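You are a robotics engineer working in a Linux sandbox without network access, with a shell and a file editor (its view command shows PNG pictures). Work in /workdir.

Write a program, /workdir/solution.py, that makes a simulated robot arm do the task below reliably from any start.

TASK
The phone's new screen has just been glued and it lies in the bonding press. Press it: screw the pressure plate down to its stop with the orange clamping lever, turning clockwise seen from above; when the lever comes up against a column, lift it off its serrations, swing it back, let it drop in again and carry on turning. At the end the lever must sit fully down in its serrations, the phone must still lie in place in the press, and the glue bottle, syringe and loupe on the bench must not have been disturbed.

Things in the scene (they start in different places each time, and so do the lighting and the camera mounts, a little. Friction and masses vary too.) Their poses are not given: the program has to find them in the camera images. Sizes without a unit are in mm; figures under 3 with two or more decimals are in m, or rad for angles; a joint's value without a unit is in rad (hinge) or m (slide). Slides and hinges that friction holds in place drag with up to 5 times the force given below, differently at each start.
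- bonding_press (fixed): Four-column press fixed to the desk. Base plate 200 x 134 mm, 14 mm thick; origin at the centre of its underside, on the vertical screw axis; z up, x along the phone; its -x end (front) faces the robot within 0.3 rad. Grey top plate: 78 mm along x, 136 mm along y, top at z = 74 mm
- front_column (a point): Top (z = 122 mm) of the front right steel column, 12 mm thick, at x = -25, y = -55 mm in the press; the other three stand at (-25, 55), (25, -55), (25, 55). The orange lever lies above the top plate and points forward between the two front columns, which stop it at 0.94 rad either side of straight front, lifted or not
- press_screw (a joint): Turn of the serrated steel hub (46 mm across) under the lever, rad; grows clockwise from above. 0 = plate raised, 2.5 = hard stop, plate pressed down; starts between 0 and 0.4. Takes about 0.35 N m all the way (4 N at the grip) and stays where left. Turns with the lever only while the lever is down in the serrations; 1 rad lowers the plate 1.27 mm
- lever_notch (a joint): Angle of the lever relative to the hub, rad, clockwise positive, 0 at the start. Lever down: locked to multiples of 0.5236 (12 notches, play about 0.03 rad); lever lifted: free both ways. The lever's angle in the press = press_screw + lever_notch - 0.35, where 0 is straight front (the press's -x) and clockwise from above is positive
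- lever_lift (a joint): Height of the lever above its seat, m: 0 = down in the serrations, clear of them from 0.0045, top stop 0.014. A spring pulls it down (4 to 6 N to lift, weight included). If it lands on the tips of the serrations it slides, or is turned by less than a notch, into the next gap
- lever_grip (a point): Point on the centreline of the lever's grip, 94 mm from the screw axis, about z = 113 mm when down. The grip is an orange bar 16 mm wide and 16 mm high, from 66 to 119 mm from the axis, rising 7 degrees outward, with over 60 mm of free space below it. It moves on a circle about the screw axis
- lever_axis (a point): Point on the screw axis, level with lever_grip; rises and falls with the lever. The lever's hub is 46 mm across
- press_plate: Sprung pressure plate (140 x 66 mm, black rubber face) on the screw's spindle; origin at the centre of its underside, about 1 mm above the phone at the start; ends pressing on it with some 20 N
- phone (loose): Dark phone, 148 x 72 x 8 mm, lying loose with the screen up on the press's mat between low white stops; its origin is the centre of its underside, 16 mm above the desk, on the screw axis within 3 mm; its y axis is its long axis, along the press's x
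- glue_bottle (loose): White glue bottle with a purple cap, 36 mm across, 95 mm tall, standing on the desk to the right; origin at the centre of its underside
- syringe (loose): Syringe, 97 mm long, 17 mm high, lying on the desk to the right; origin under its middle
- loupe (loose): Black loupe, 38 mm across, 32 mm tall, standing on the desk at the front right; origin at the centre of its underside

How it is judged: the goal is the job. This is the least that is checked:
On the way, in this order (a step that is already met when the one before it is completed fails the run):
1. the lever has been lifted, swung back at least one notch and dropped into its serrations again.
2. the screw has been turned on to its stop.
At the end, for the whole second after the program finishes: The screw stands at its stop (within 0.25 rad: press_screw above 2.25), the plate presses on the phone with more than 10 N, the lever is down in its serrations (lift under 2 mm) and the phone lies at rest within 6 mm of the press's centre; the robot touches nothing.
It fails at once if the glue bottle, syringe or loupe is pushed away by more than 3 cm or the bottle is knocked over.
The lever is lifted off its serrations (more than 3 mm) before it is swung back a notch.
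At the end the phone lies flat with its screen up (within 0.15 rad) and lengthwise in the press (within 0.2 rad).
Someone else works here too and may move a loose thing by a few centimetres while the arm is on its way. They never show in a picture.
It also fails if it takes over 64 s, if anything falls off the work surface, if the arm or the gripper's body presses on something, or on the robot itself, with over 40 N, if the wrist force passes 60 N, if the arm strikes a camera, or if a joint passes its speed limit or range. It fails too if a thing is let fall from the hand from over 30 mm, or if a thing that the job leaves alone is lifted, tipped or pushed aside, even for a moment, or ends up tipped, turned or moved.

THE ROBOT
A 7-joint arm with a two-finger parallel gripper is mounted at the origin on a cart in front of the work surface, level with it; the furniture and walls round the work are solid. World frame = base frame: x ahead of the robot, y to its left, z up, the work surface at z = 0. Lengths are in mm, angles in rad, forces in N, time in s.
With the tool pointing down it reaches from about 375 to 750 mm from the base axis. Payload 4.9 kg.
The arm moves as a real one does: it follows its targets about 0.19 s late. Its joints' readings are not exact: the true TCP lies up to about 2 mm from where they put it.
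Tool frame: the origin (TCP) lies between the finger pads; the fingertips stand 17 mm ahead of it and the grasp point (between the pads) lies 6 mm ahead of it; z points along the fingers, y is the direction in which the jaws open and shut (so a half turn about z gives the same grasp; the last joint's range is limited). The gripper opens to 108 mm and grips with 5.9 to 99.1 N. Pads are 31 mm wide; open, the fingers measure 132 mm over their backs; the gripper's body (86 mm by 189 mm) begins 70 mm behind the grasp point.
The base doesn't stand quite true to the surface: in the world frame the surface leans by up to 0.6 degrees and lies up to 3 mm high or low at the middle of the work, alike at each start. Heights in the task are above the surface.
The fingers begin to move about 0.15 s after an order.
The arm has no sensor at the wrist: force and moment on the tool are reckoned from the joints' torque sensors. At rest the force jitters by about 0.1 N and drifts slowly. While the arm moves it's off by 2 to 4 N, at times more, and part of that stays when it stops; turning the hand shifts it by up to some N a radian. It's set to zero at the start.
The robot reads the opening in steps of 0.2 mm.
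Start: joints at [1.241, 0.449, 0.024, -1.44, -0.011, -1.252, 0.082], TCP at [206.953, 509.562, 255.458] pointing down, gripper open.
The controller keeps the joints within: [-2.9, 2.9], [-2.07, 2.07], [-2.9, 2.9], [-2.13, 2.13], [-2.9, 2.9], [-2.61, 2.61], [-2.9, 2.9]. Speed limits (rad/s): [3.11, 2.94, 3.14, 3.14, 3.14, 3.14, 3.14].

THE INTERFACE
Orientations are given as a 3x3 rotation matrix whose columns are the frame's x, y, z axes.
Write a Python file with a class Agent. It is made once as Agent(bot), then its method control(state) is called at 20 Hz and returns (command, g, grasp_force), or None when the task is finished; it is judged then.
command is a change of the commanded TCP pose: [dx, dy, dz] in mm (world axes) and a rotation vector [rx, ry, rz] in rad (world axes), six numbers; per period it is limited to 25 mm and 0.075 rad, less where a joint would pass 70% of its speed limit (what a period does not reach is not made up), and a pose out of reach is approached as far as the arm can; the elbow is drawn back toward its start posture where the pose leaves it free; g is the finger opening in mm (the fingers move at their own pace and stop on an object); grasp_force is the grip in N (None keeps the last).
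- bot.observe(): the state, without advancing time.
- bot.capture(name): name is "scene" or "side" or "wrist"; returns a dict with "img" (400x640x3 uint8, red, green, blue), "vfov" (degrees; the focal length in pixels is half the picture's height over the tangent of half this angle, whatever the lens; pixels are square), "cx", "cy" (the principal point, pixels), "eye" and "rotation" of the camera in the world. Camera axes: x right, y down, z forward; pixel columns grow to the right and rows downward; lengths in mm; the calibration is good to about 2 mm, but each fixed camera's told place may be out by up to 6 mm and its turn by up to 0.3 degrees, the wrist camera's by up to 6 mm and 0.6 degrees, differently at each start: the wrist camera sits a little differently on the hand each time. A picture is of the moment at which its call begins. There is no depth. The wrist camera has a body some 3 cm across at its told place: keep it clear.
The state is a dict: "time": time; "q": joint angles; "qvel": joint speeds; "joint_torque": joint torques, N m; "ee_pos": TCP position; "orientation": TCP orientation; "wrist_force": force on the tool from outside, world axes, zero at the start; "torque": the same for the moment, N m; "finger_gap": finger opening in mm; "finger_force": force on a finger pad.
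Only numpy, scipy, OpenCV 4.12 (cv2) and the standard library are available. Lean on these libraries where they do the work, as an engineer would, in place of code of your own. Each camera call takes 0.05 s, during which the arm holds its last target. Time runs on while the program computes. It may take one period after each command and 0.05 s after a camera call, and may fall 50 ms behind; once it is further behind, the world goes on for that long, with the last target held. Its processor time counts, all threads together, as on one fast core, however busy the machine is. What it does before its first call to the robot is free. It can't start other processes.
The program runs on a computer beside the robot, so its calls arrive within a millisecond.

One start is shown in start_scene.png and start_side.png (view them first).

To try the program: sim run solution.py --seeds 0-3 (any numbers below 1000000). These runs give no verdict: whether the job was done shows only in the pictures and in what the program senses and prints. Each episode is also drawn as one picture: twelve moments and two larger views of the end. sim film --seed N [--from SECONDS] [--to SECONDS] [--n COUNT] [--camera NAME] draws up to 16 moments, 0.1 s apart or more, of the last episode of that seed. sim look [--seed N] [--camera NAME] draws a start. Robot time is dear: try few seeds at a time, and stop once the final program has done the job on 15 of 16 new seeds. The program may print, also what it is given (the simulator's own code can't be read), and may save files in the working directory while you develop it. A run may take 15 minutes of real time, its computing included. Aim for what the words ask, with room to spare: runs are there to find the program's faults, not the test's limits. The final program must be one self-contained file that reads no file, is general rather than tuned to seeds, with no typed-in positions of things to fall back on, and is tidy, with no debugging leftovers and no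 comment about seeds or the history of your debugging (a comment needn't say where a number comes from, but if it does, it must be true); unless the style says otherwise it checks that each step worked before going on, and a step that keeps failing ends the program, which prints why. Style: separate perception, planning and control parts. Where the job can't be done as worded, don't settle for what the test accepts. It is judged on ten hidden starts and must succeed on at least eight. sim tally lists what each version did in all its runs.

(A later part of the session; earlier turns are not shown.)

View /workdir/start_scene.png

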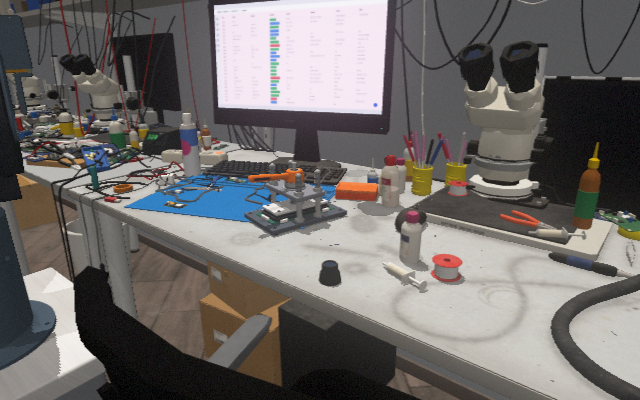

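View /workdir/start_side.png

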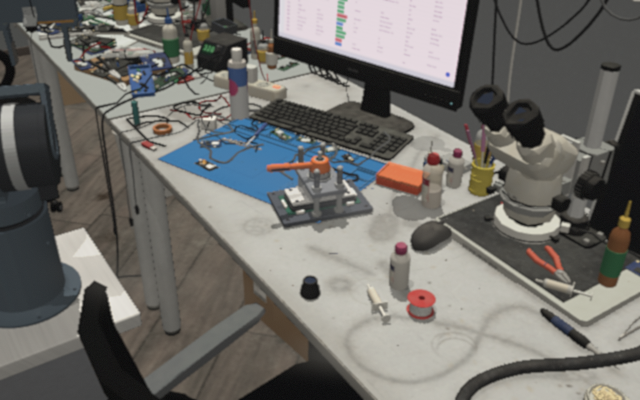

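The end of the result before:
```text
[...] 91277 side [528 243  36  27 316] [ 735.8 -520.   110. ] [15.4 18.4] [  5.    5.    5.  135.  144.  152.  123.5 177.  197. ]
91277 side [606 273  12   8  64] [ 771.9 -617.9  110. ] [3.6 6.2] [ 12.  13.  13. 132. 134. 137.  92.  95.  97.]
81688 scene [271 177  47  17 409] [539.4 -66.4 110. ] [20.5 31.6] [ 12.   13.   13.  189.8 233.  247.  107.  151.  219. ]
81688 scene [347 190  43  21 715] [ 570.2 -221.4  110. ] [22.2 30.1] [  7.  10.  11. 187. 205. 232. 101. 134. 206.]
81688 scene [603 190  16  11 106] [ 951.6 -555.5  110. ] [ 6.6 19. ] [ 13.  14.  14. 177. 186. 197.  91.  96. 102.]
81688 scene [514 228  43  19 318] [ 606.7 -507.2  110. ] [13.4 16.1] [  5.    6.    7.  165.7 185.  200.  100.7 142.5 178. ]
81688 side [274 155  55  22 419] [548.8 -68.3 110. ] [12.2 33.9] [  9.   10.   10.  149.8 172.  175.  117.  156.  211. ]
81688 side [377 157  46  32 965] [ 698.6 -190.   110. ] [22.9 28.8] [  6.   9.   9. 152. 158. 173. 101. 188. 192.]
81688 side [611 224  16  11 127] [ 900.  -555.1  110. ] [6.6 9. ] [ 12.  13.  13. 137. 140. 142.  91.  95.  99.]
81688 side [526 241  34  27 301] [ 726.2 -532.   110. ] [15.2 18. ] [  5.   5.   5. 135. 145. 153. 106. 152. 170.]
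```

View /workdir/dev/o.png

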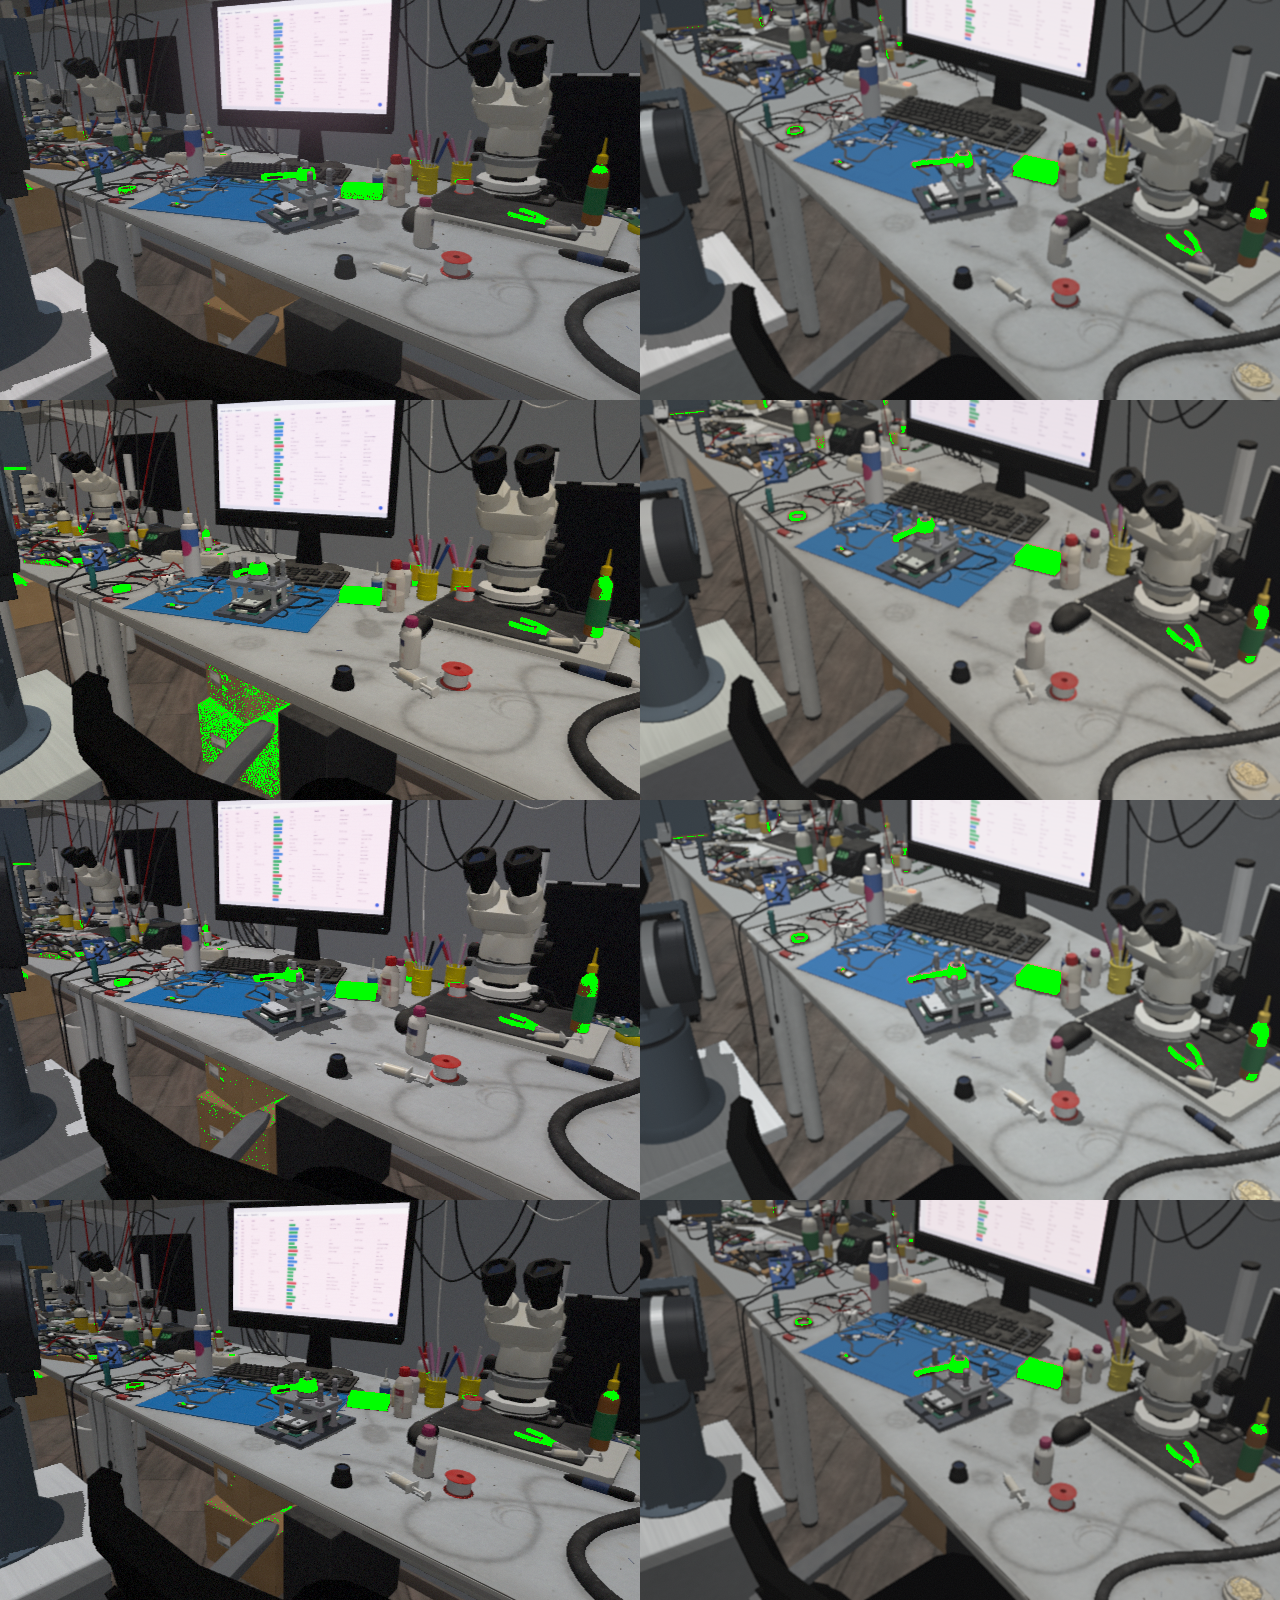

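```bash
cd /workdir; cat > dev/p1.py <<'E'
import numpy as np, cv2, pickle
from scipy.spatial.transform import Rotation as Rot
def back(c,uv,z):
    f=200/np.tan(np.radians(c['vfov']/2)); r=np.c_[(uv[:,0]-c['cx'])/f,(uv[:,1]-c['cy'])/f,np.ones(len(uv))]@c['rotation'].T
    return c['eye']+r*((z-c['eye'][2])/r[:,2])[:,None]
def blobs(c):
    m=cv2.inRange(cv2.cvtColor(c['img'],cv2.COLOR_RGB2HSV),(5,130,90),(20,255,255))
    N,l,s,ce=cv2.connectedComponentsWithStats(m)
    return back(c,ce[1:][s[1:,4]>120],110)
class Agent:
    def __init__(s,bot):
        s.bot=bot; s.g=s.run(); s.st=None
    def control(s,st):
        s.st=st
        return next(s.g,None)
    def move(s,t,T):
        a=s.p.copy();n=int(T*20)
        for i in range(1,n+1):
            u=i/n;p=a+(t-a)*u*u*(3-2*u);d=p-s.p;s.p=p
            yield [d[0],d[1],d[2],0,0,d[3]],108,None
        for i in range(10): yield [0]*6,108,None
    def run(s):
        A,B=blobs(s.bot.capture('scene')),blobs(s.bot.capture('side'))
        c=min(((np.linalg.norm(a-b),tuple((a+b)/2)) for a in A for b in B if np.hypot(*a[:2])<800))
        c=np.array(c[1]);R=s.st['orientation']
        s.p=np.r_[s.st['ee_pos'],np.arctan2(R[1,0],R[0,0])]
        out=[]
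        for k,(yaw,z,r) in enumerate(((0,255,80),(0,190,70),(.9,190,70),(-.9,190,70))):
            t=np.r_[c[0]+25-r*np.cos(yaw),c[1]-r*np.sin(yaw),z,yaw]
            yield from s.move(t,(3,1,1.5,2.5)[k])
            out.append((s.st,s.bot.capture('wrist')));print(t.round(2),s.st['ee_pos'].round(2),s.st['q'].round(2),s.st['wrist_force'].round(1))
        pickle.dump(out,open('/workdir/dev/w_%d.pkl'%c[1],'wb'))
E
sim run dev/p1.py --seeds 0-3; python3 - <<'E'
import pickle,glob,cv2,numpy as np
rows=[np.hstack([c['img'][:,:,::-1] for s,c in pickle.load(open(f,'rb'))[:3]]) for f in sorted(glob.glob('dev/w_*.pkl'))]
cv2.imwrite('dev/o.png',np.vstack(rows))
E
```

View /workdir/dev/o.png

```text
seed 0: ran (11.6 s)
  peaks (forces smoothed over 0.04 s; joint_speed as a share of its limit): {'wrist_N': 0.59, 'joint_speed': 0.35}
  printed:
    [519.35 -43.83 255.     0.  ] [519.33 -43.34 255.46] [ 0.16  0.46 -0.25 -1.47  0.12 -1.23 -0.1 ] [ 1.9 -2.6 -0.8]
    [529.35 -43.83 190.     0.  ] [529.41 -43.77 190.2 ] [ 0.09  0.51 -0.14 -1.56  0.08 -1.08 -0.07] [ 2.8 -4.3  0.4]
    [555.84 -98.66 190.     0.9 ] [555.87 -98.81 190.4 ] [-0.16  0.52  0.08 -1.51 -0.05 -1.11 -0.97] [ 0.   1.9 -0.5]
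    [555.84  11.   190.    -0.9 ] [555.94  11.03 190.4 ] [ 0.21  0.57 -0.19 -1.47  0.12 -1.11  0.9 ] [ 3.  -9.9 -0.1]
seed 1: ran (11.6 s)
  peaks (forces smoothed over 0.04 s; joint_speed as a share of its limit): {'wrist_N': 0.51, 'joint_speed': 0.35}
  printed:
    [517.66  68.8  255.     0.  ] [517.56  69.25 255.44] [ 0.36  0.45 -0.22 -1.47  0.1  -1.23  0.12] [-4.   2.4 -0.5]
    [527.66  68.8  190.     0.  ] [527.68  68.85 190.15] [ 0.29  0.51 -0.13 -1.56  0.07 -1.08  0.15] [-3.6  0.3  2.6]
    [554.15  13.96 190.     0.9 ] [554.23  13.85 190.43] [ 0.04  0.5   0.08 -1.54 -0.04 -1.1  -0.77] [-0.7  0.8  0.3]
    [554.15 123.63 190.    -0.9 ] [554.22 123.62 190.38] [ 0.4   0.59 -0.18 -1.43  0.11 -1.13  1.1 ] [-5.   1.6 -0.4]
seed 2: ran (11.6 s)
  peaks (forces smoothed over 0.04 s; joint_speed as a share of its limit): {'wrist_N': 0.58, 'joint_speed': 0.35}
  printed:
    [499.98 -37.22 255.     0.  ] [499.94 -36.77 255.47] [ 0.19  0.42 -0.27 -1.52  0.12 -1.21 -0.1 ] [-0.9 -1.   1. ]
    [509.98 -37.22 190.     0.  ] [510.04 -37.2  190.23] [ 0.12  0.47 -0.16 -1.62  0.08 -1.05 -0.07] [-1.  -1.5  1.4]
    [536.47 -92.05 190.     0.9 ] [536.51 -92.27 190.43] [-0.14  0.49  0.06 -1.57 -0.03 -1.08 -0.97] [-2.   0.6  0.6]
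    [536.47  17.62 190.    -0.9 ] [536.53  17.57 190.4 ] [ 0.24  0.54 -0.21 -1.53  0.12 -1.09  0.91] [-2.  -2.5 -1.3]
seed 3: ran (11.6 s)
  peaks (forces smoothed over 0.04 s; joint_speed as a share of its limit): {'wrist_N': 0.61, 'joint_speed': 0.35}
  printed:
    [488.55 -67.46 255.     0.  ] [488.51 -66.96 255.49] [ 0.15  0.41 -0.29 -1.54  0.12 -1.2  -0.16] [-1.3 -0.9 -1.4]
    [498.55 -67.46 190.     0.  ] [498.61 -67.4  190.25] [ 0.07  0.46 -0.17 -1.64  0.09 -1.05 -0.13] [-0.4 -1.7 -0.4]
    [ 525.04 -122.3   190.      0.9 ] [ 525.1  -122.51  190.43] [-0.19  0.48  0.05 -1.59 -0.03 -1.08 -1.03] [-0.8 -0.2 -0.6]
    [525.04 -12.63 190.    -0.9 ] [525.14 -12.62 190.38] [ 0.2   0.52 -0.22 -1.56  0.12 -1.08  0.85] [-0.7 -3.8 -1.3]
seed 0 drawn, picture: /workdir/pics/film_8_0.png
seed 1 drawn, picture: /workdir/pics/film_8_1.png
seed 2 drawn, picture: /workdir/pics/film_8_2.png
seed 3 drawn, picture: /workdir/pics/film_8_3.png
4 run
```

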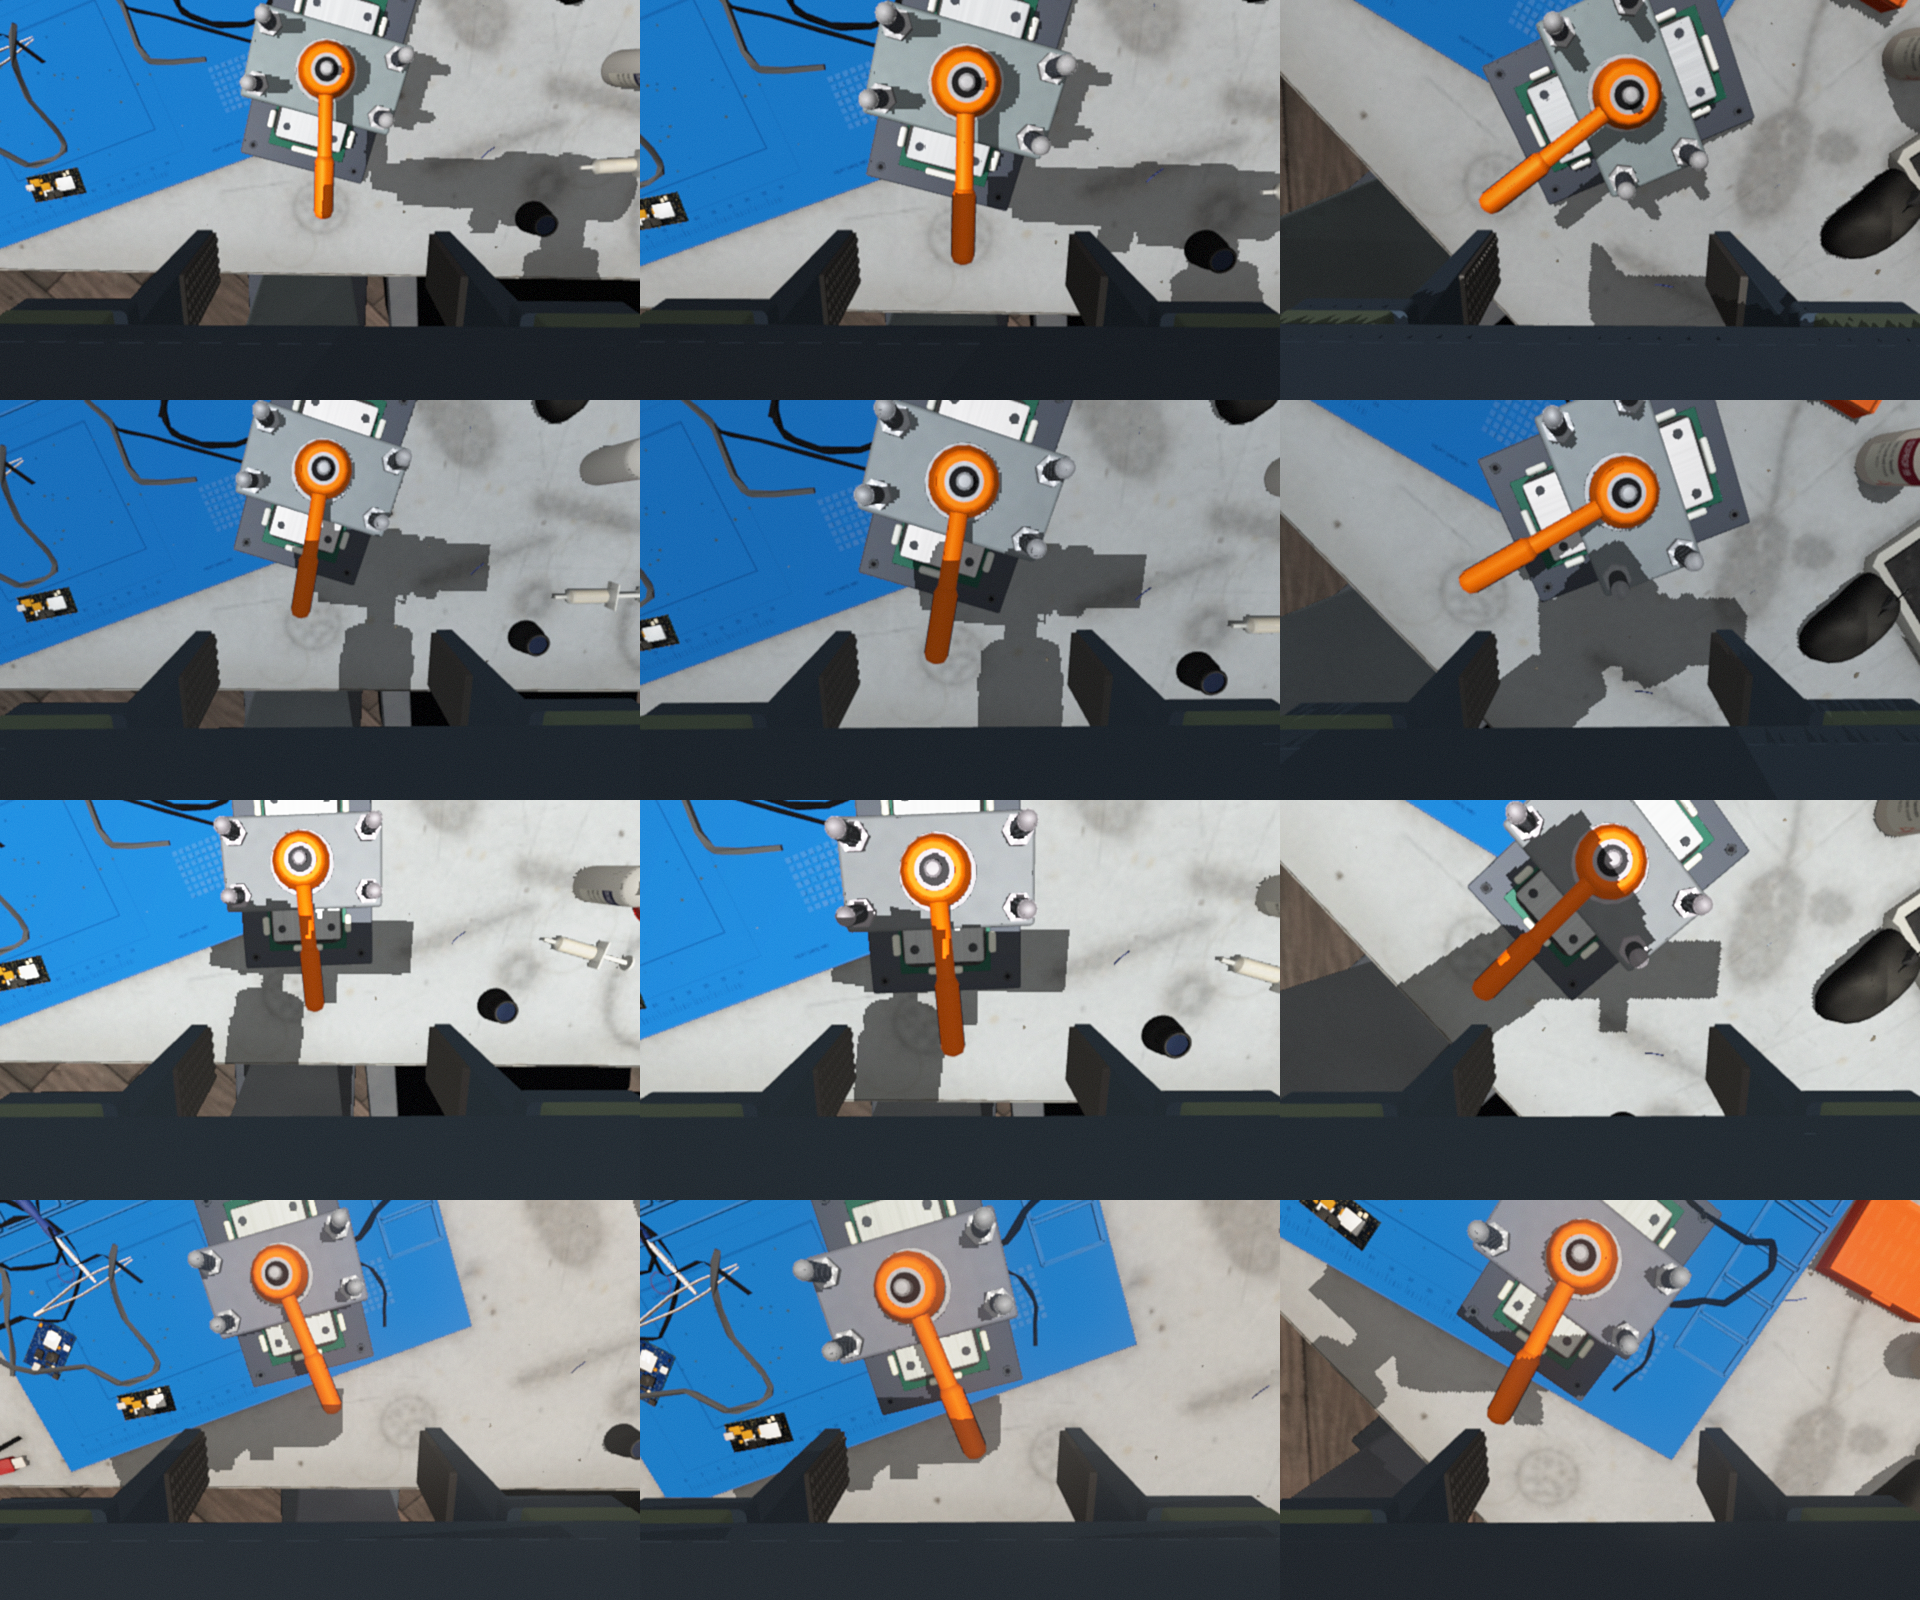

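```bash
cd /workdir; cat > dev/perc.py <<'E'
"""Screw the bonding press down to its stop with its ratcheting clamping lever.

Perception finds the screw axis, the lever and the press's heading in the pictures, planning
turns them into hand poses and lever angles, and control carries these out and checks each step.
Units are mm, rad, N and s. A hand pose is (x, y, z, yaw), with the tool pointing down.
"""
from collections import deque
from dataclasses import dataclass

import cv2
import numpy as np
from scipy.ndimage import map_coordinates
from scipy.optimize import least_squares
from scipy.spatial.transform import Rotation

# The press.
HUB_RADIUS = 23.0
HUB_Z = 106.0                   # where the hub's outline is seen from above
GRIP_RADIUS = 94.0
GRIP_Z = 113.0
LEVER_LENGTH = 119.0
PLATES = ((39.0, 68.0, 74.0), (100.0, 67.0, 14.0))    # half length, half width, top
COLUMN_ANGLE = 0.94
NOTCH = 0.5236
NOTCH_PLAY = 0.03
SCREW_STOP = 2.5
LEVER_OFFSET = 0.35             # lever angle = screw + notch - LEVER_OFFSET

# The robot.
PERIOD = 0.05
REACH = (375.0, 800.0)
GRASP_POINT = 6.0               # ahead of the TCP


class StepFailed(Exception):
    """A step did not work; the message says why."""


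def heading(yaw):
    return np.array([np.cos(yaw), np.sin(yaw)])


def turned(yaw):
    return np.array([[np.cos(yaw), -np.sin(yaw)], [np.sin(yaw), np.cos(yaw)]])


# ---------------------------------------------------------------------------- perception

class Picture:
    """One camera picture with its pinhole geometry."""

    def __init__(self, shot):
        self.img = shot["img"]
        self.eye = np.asarray(shot["eye"])
        self.rotation = np.asarray(shot["rotation"])
        self.centre = np.array([shot["cx"], shot["cy"]])
        self.focal = self.img.shape[0] / 2 / np.tan(np.radians(shot["vfov"]) / 2)

    def on_plane(self, pixels, z):
        """World x, y at which the pixels' rays meet the level plane at height z."""
        rays = np.c_[(pixels - self.centre) / self.focal, np.ones(len(pixels))] @ self.rotation.T
        return self.eye[:2] + rays[:, :2] * ((z - self.eye[2]) / rays[:, 2])[:, None]

    def sample(self, image, xy, z):
        """Values of a one-channel image at world points; NaN outside the picture."""
        points = np.concatenate([xy, np.full(xy.shape[:-1] + (1,), z)], axis=-1)
        local = (points - self.eye) @ self.rotation
        pixels = local[..., :2] / local[..., 2:] * self.focal + self.centre
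        return map_coordinates(image, [pixels[..., 1], pixels[..., 0]], order=1, cval=np.nan)

    def orange_mask(self):
        hsv = cv2.cvtColor(cv2.GaussianBlur(self.img, (3, 3), 0), cv2.COLOR_RGB2HSV)
        return cv2.inRange(hsv, (4, 130, 60), (28, 255, 255))


def locate_roughly(first, second):
    """Middle of the lever: the orange patch that both fixed cameras put at one spot at lever height."""
    def patches(picture):
        _, _, stats, centres = cv2.connectedComponentsWithStats(picture.orange_mask())
        areas = stats[:, cv2.CC_STAT_AREA]
        return picture.on_plane(centres[(areas > 120) & (areas < 1500)], GRIP_Z - 3)

    others = patches(second)
    pairs = [(np.linalg.norm(a - b), (a + b) / 2) for a in patches(first) for b in others
             if REACH[0] < np.linalg.norm(a + b) / 2 < REACH[1]]
    mismatch, middle = min(pairs, key=lambda pair: pair[0], default=(np.inf, None))
    if mismatch > 60:
        raise StepFailed("the fixed cameras show no orange lever within reach")
    return middle


@dataclass
class LeverSighting:
    hub: np.ndarray     # x, y of the hub's centre
    yaw: float          # direction from the grip to the hub
    length: float       # apparent distance from the hub's centre to the lever's end
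    radius: float


def sight_lever(picture, near):
    """Fit a circle to the hub and a line to the bar of the orange patch nearest to a point."""
    mask = cv2.morphologyEx(picture.orange_mask(), cv2.MORPH_CLOSE, np.ones((5, 5), np.uint8))
    contours, _ = cv2.findContours(mask, cv2.RETR_EXTERNAL, cv2.CHAIN_APPROX_NONE)
    contours = [c[:, 0] for c in contours if cv2.contourArea(c) > 1500]
    if not contours:
        raise StepFailed("the wrist camera does not show the lever")
    outline = min(contours, key=lambda c: np.linalg.norm(picture.on_plane(c, HUB_Z).mean(0) - near))

    filled = cv2.fillPoly(np.zeros_like(mask), [outline], 255)
    thickest = cv2.minMaxLoc(cv2.distanceTransform(filled, cv2.DIST_L2, 5))[3]
    hub = picture.on_plane(np.array([thickest]), HUB_Z)[0]
    rim = picture.on_plane(outline, HUB_Z)
    rim = rim[np.linalg.norm(rim - hub, axis=1) < HUB_RADIUS + 4]
    if len(rim) < 60:
        raise StepFailed("the orange patch has no round hub")
    circle = least_squares(lambda c: np.linalg.norm(rim - c[:2], axis=1) - c[2],
                           [*hub, HUB_RADIUS], loss="cauchy", f_scale=0.5).x
    hub, radius = circle[:2], circle[2]

    body = picture.on_plane(cv2.findNonZero(filled)[:, 0], GRIP_Z) - hub
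    grip = body[np.linalg.norm(body, axis=1) > GRIP_RADIUS - 25]
    if abs(radius - HUB_RADIUS) > 4 or len(grip) < 300:
        raise StepFailed("the orange patch does not have the lever's shape")
    outward = grip.mean(0) / np.linalg.norm(grip.mean(0))
    length = np.sort(grip @ outward)[-20:].mean()
    return LeverSighting(hub, np.arctan2(-outward[1], -outward[0]), length, radius)


def solve_axis(sightings, hand_yaws):
    """The screw axis from sightings at several hand yaws, free of the wrist camera's mounting error.

    That error shifts every sighting by the same vector in the hand's frame.
    """
    design = np.vstack([np.c_[np.eye(2), turned(yaw)] for yaw in hand_yaws])
    hubs = np.concatenate([s.hub for s in sightings])
    solution = np.linalg.lstsq(design, hubs, rcond=None)[0]
    print(solution, design@solution-hubs)
    if np.abs(design @ solution - hubs).max() > 2.0:
        raise StepFailed("the views of the hub disagree")
    return solution[:2]


def find_press_yaw(pictures, sightings):
    """Direction of the press's x axis: the turn at which its two plates' outlines lie on edges."""
    facing = np.arctan2(sightings[0].hub[1], sightings[0].hub[0])
    yaws = np.arange(min(facing, 0) - 0.5, max(facing, 0) + 0.5, 0.005)
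    turns = np.array([turned(yaw) for yaw in yaws])
    along = np.linspace(-0.9, 0.9, 24)[:, None, None]
    across = np.arange(-4.0, 4.1)[None, :, None]
    score = np.zeros(len(yaws))
    for picture, sighting in zip(pictures, sightings):
        grey = cv2.GaussianBlur(np.log(picture.img[..., 1].astype(np.float32) + 20), (0, 0), 0.8)
        for half_x, half_y, z in PLATES:
            for normal in np.array([(1, 0), (-1, 0), (0, 1), (0, -1)]):
                strip = (normal + along * normal[::-1]) * (half_x, half_y) + across * normal
                xy = sighting.hub + np.einsum("yij,abj->yabi", turns, strip)
                values = picture.sample(grey, xy, z)
                steps = np.nan_to_num(np.abs(values[..., 2:] - values[..., :-2]))
                score += np.minimum(steps, 0.25).mean(1).max(1)
    print(score.max()/np.median(score), score.max()/score[np.abs(yaws-yaws[score.argmax()])>.1].max())
    return yaws[score.argmax()]
E
cat > dev/v2.py <<'E'
import sys,pickle,glob,time;sys.path.insert(0,'dev')
from perc import *
np.set_printoptions(precision=2,suppress=True)
for f in sorted(glob.glob('dev/s_*.pkl')):
    st,d=pickle.load(open(f,'rb'));print(locate_roughly(Picture(d['scene']),Picture(d['side'])))
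rows=[]
for f in sorted(glob.glob('dev/w_*.pkl')):
    D=pickle.load(open(f,'rb'));P=[Picture(c) for s,c in D]
    Y=[np.arctan2(s['orientation'][1,0],s['orientation'][0,0]) for s,c in D]
    t=time.time();S=[sight_lever(p,D[0][0]['ee_pos'][:2]+[50,0]) for p in P]
    for s in S: print(s)
    solve_axis(S[1:],Y[1:]);y=find_press_yaw(P[1:],S[1:]);print('yaw',y,'lever',y-S[1].yaw,time.time()-t,[find_press_yaw([p],[s]).round(3) for p,s in zip(P,S)])
    r=[]
    for p,s in zip(P[1:],S[1:]):
        im=p.img[:,:,::-1].copy()
        def pr(xy,z):
            l=(np.c_[xy,np.full(len(xy),z)]-p.eye)@p.rotation;return np.int32((l[:,:2]/l[:,2:]*p.focal+p.centre)*16)
        for a,b,z in PLATES: cv2.polylines(im,[pr(s.hub+np.array([(a,b),(a,-b),(-a,-b),(-a,b)])@turned(y).T,z)],True,(0,255,0),1,cv2.LINE_AA,4)
        cv2.polylines(im,[pr(s.hub+np.array([heading(a)*s.radius for a in np.arange(0,6.3,.1)]),HUB_Z),pr(s.hub-np.outer([0,s.length],heading(s.yaw)),113)],True,(255,0,255),1,cv2.LINE_AA,4)
        r.append(im)
    rows.append(np.hstack(r))
cv2.imwrite('dev/o.png',np.vstack(rows))
E
python3 dev/v2.py
```

View /workdir/dev/o.png

```text
[571.58  68.68]
[542.98 -67.4 ]
[573.48 -43.07]
[554.43 -36.33]
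LeverSighting(hub=array([592.38, -41.27]), yaw=np.float64(-0.021628061476860756), length=np.float64(117.95692921150791), radius=np.float64(21.423454776140105))
LeverSighting(hub=array([592.54, -41.05]), yaw=np.float64(-0.019514557073842816), length=np.float64(119.08397251396309), radius=np.float64(21.36586381082024))
LeverSighting(hub=array([596.78, -43.58]), yaw=np.float64(-0.0154296943257027), length=np.float64(118.84421696396282), radius=np.float64(21.378486703011156))
LeverSighting(hub=array([592.02, -36.11]), yaw=np.float64(-0.026950700161166918), length=np.float64(118.88341179047397), radius=np.float64(21.281500370888697))
[597.35 -37.97  -4.78  -3.04] [ 0.03  0.04 -0.01 -0.03 -0.02 -0.01]
1.959671271216379 1.5507981638537918
2.10211101642543 1.6867970971267832
1.8564499090343372 1.5221782460331468
2.1671702220757365 1.5406131343826512
2.043540774647796 1.5892126671747158
yaw -0.2591612360236154 lever -0.2396466789497726 0.423842191696167 [np.float64(-0.265), np.float64(-0.259), np.float64(-0.263), np.float64(-0.256)]
LeverSighting(hub=array([611.89, -45.31]), yaw=np.float64(-0.1649254721315636), length=np.float64(118.62062672814173), radius=np.float64(21.573702791274837))
LeverSighting(hub=array([612.16, -45.97]), yaw=np.float64(-0.16480236349253444), length=np.float64(120.02038371161696), radius=np.float64(21.526026954605747))
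LeverSighting(hub=array([615.27, -48.29]), yaw=np.float64(-0.16025904402343777), length=np.float64(120.23113721146828), radius=np.float64(21.529299865130753))
LeverSighting(hub=array([612.2 , -41.83]), yaw=np.float64(-0.16917502915426122), length=np.float64(119.84615355190094), radius=np.float64(21.628639460537556))
[616.3  -43.87  -4.13  -1.99] [ 0.01  0.1   0.02 -0.05 -0.03 -0.05]
2.1214843382079285 1.779225164641305
2.265677221561739 1.7356656496627296
1.967370556422976 1.6554663965740721
2.194301903320719 1.8382844235623872
2.153089571934598 1.688197917068624
yaw -0.29994719325671215 lever -0.13514482976417772 0.37952208518981934 [np.float64(-0.294), np.float64(-0.285), np.float64(-0.303), np.float64(-0.303)]
LeverSighting(hub=array([587.8 , -51.89]), yaw=np.float64(0.09084946508366785), length=np.float64(118.35159598817968), radius=np.float64(21.472774330535113))
LeverSighting(hub=array([588.07, -52.35]), yaw=np.float64(0.08810698762132868), length=np.float64(120.0343271890852), radius=np.float64(21.52731291734337))
LeverSighting(hub=array([588.92, -52.57]), yaw=np.float64(0.09202784116495585), length=np.float64(120.30565598043555), radius=np.float64(21.718430357478866))
LeverSighting(hub=array([587.55, -51.25]), yaw=np.float64(0.08538400335281719), length=np.float64(119.47674726360113), radius=np.float64(21.687735156718006))
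[588.78 -51.39  -0.81  -0.89] [-0.09  0.07  0.06 -0.01  0.03 -0.06]
2.2466592153906535 1.8221118752283034
2.0669688882129886 1.6761538237361746
2.1702910601789833 1.7110956178032448
2.357470120684813 1.913480542457761
2.2302096505633395 1.8007335742312285
yaw 0.036219364846280744 lever -0.05188762277504794 0.38584375381469727 [np.float64(0.052), np.float64(0.046), np.float64(0.031), np.float64(0.043)]
LeverSighting(hub=array([606.7 , 101.28]), yaw=np.float64(0.3808725581696036), length=np.float64(118.16606010846306), radius=np.float64(21.51254861133156))
LeverSighting(hub=array([607.08, 100.66]), yaw=np.float64(0.37621463096532554), length=np.float64(119.49500990585679), radius=np.float64(21.56167273908808))
LeverSighting(hub=array([606.02,  97.12]), yaw=np.float64(0.38262312130236315), length=np.float64(119.41988551918014), radius=np.float64(21.439655401614463))
LeverSighting(hub=array([610.77, 102.14]), yaw=np.float64(0.3732755690903254), length=np.float64(118.59780524722078), radius=np.float64(21.688946279383323))
[610.37  97.72  -3.22   3.01] [ 0.06  0.07 -0.01 -0.05 -0.05 -0.02]
2.151413328623645 1.7621390181270706
1.9233774864117146 1.5241777862268977
2.1656172885661813 1.8362789847923546
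2.0863008018361797 1.667714424408915
2.2665848353518836 1.850435495396431
yaw 0.2600000000000007 lever -0.11621463096532486 0.38844752311706543 [np.float64(0.265), np.float64(0.265), np.float64(0.25), np.float64(0.26)]
```

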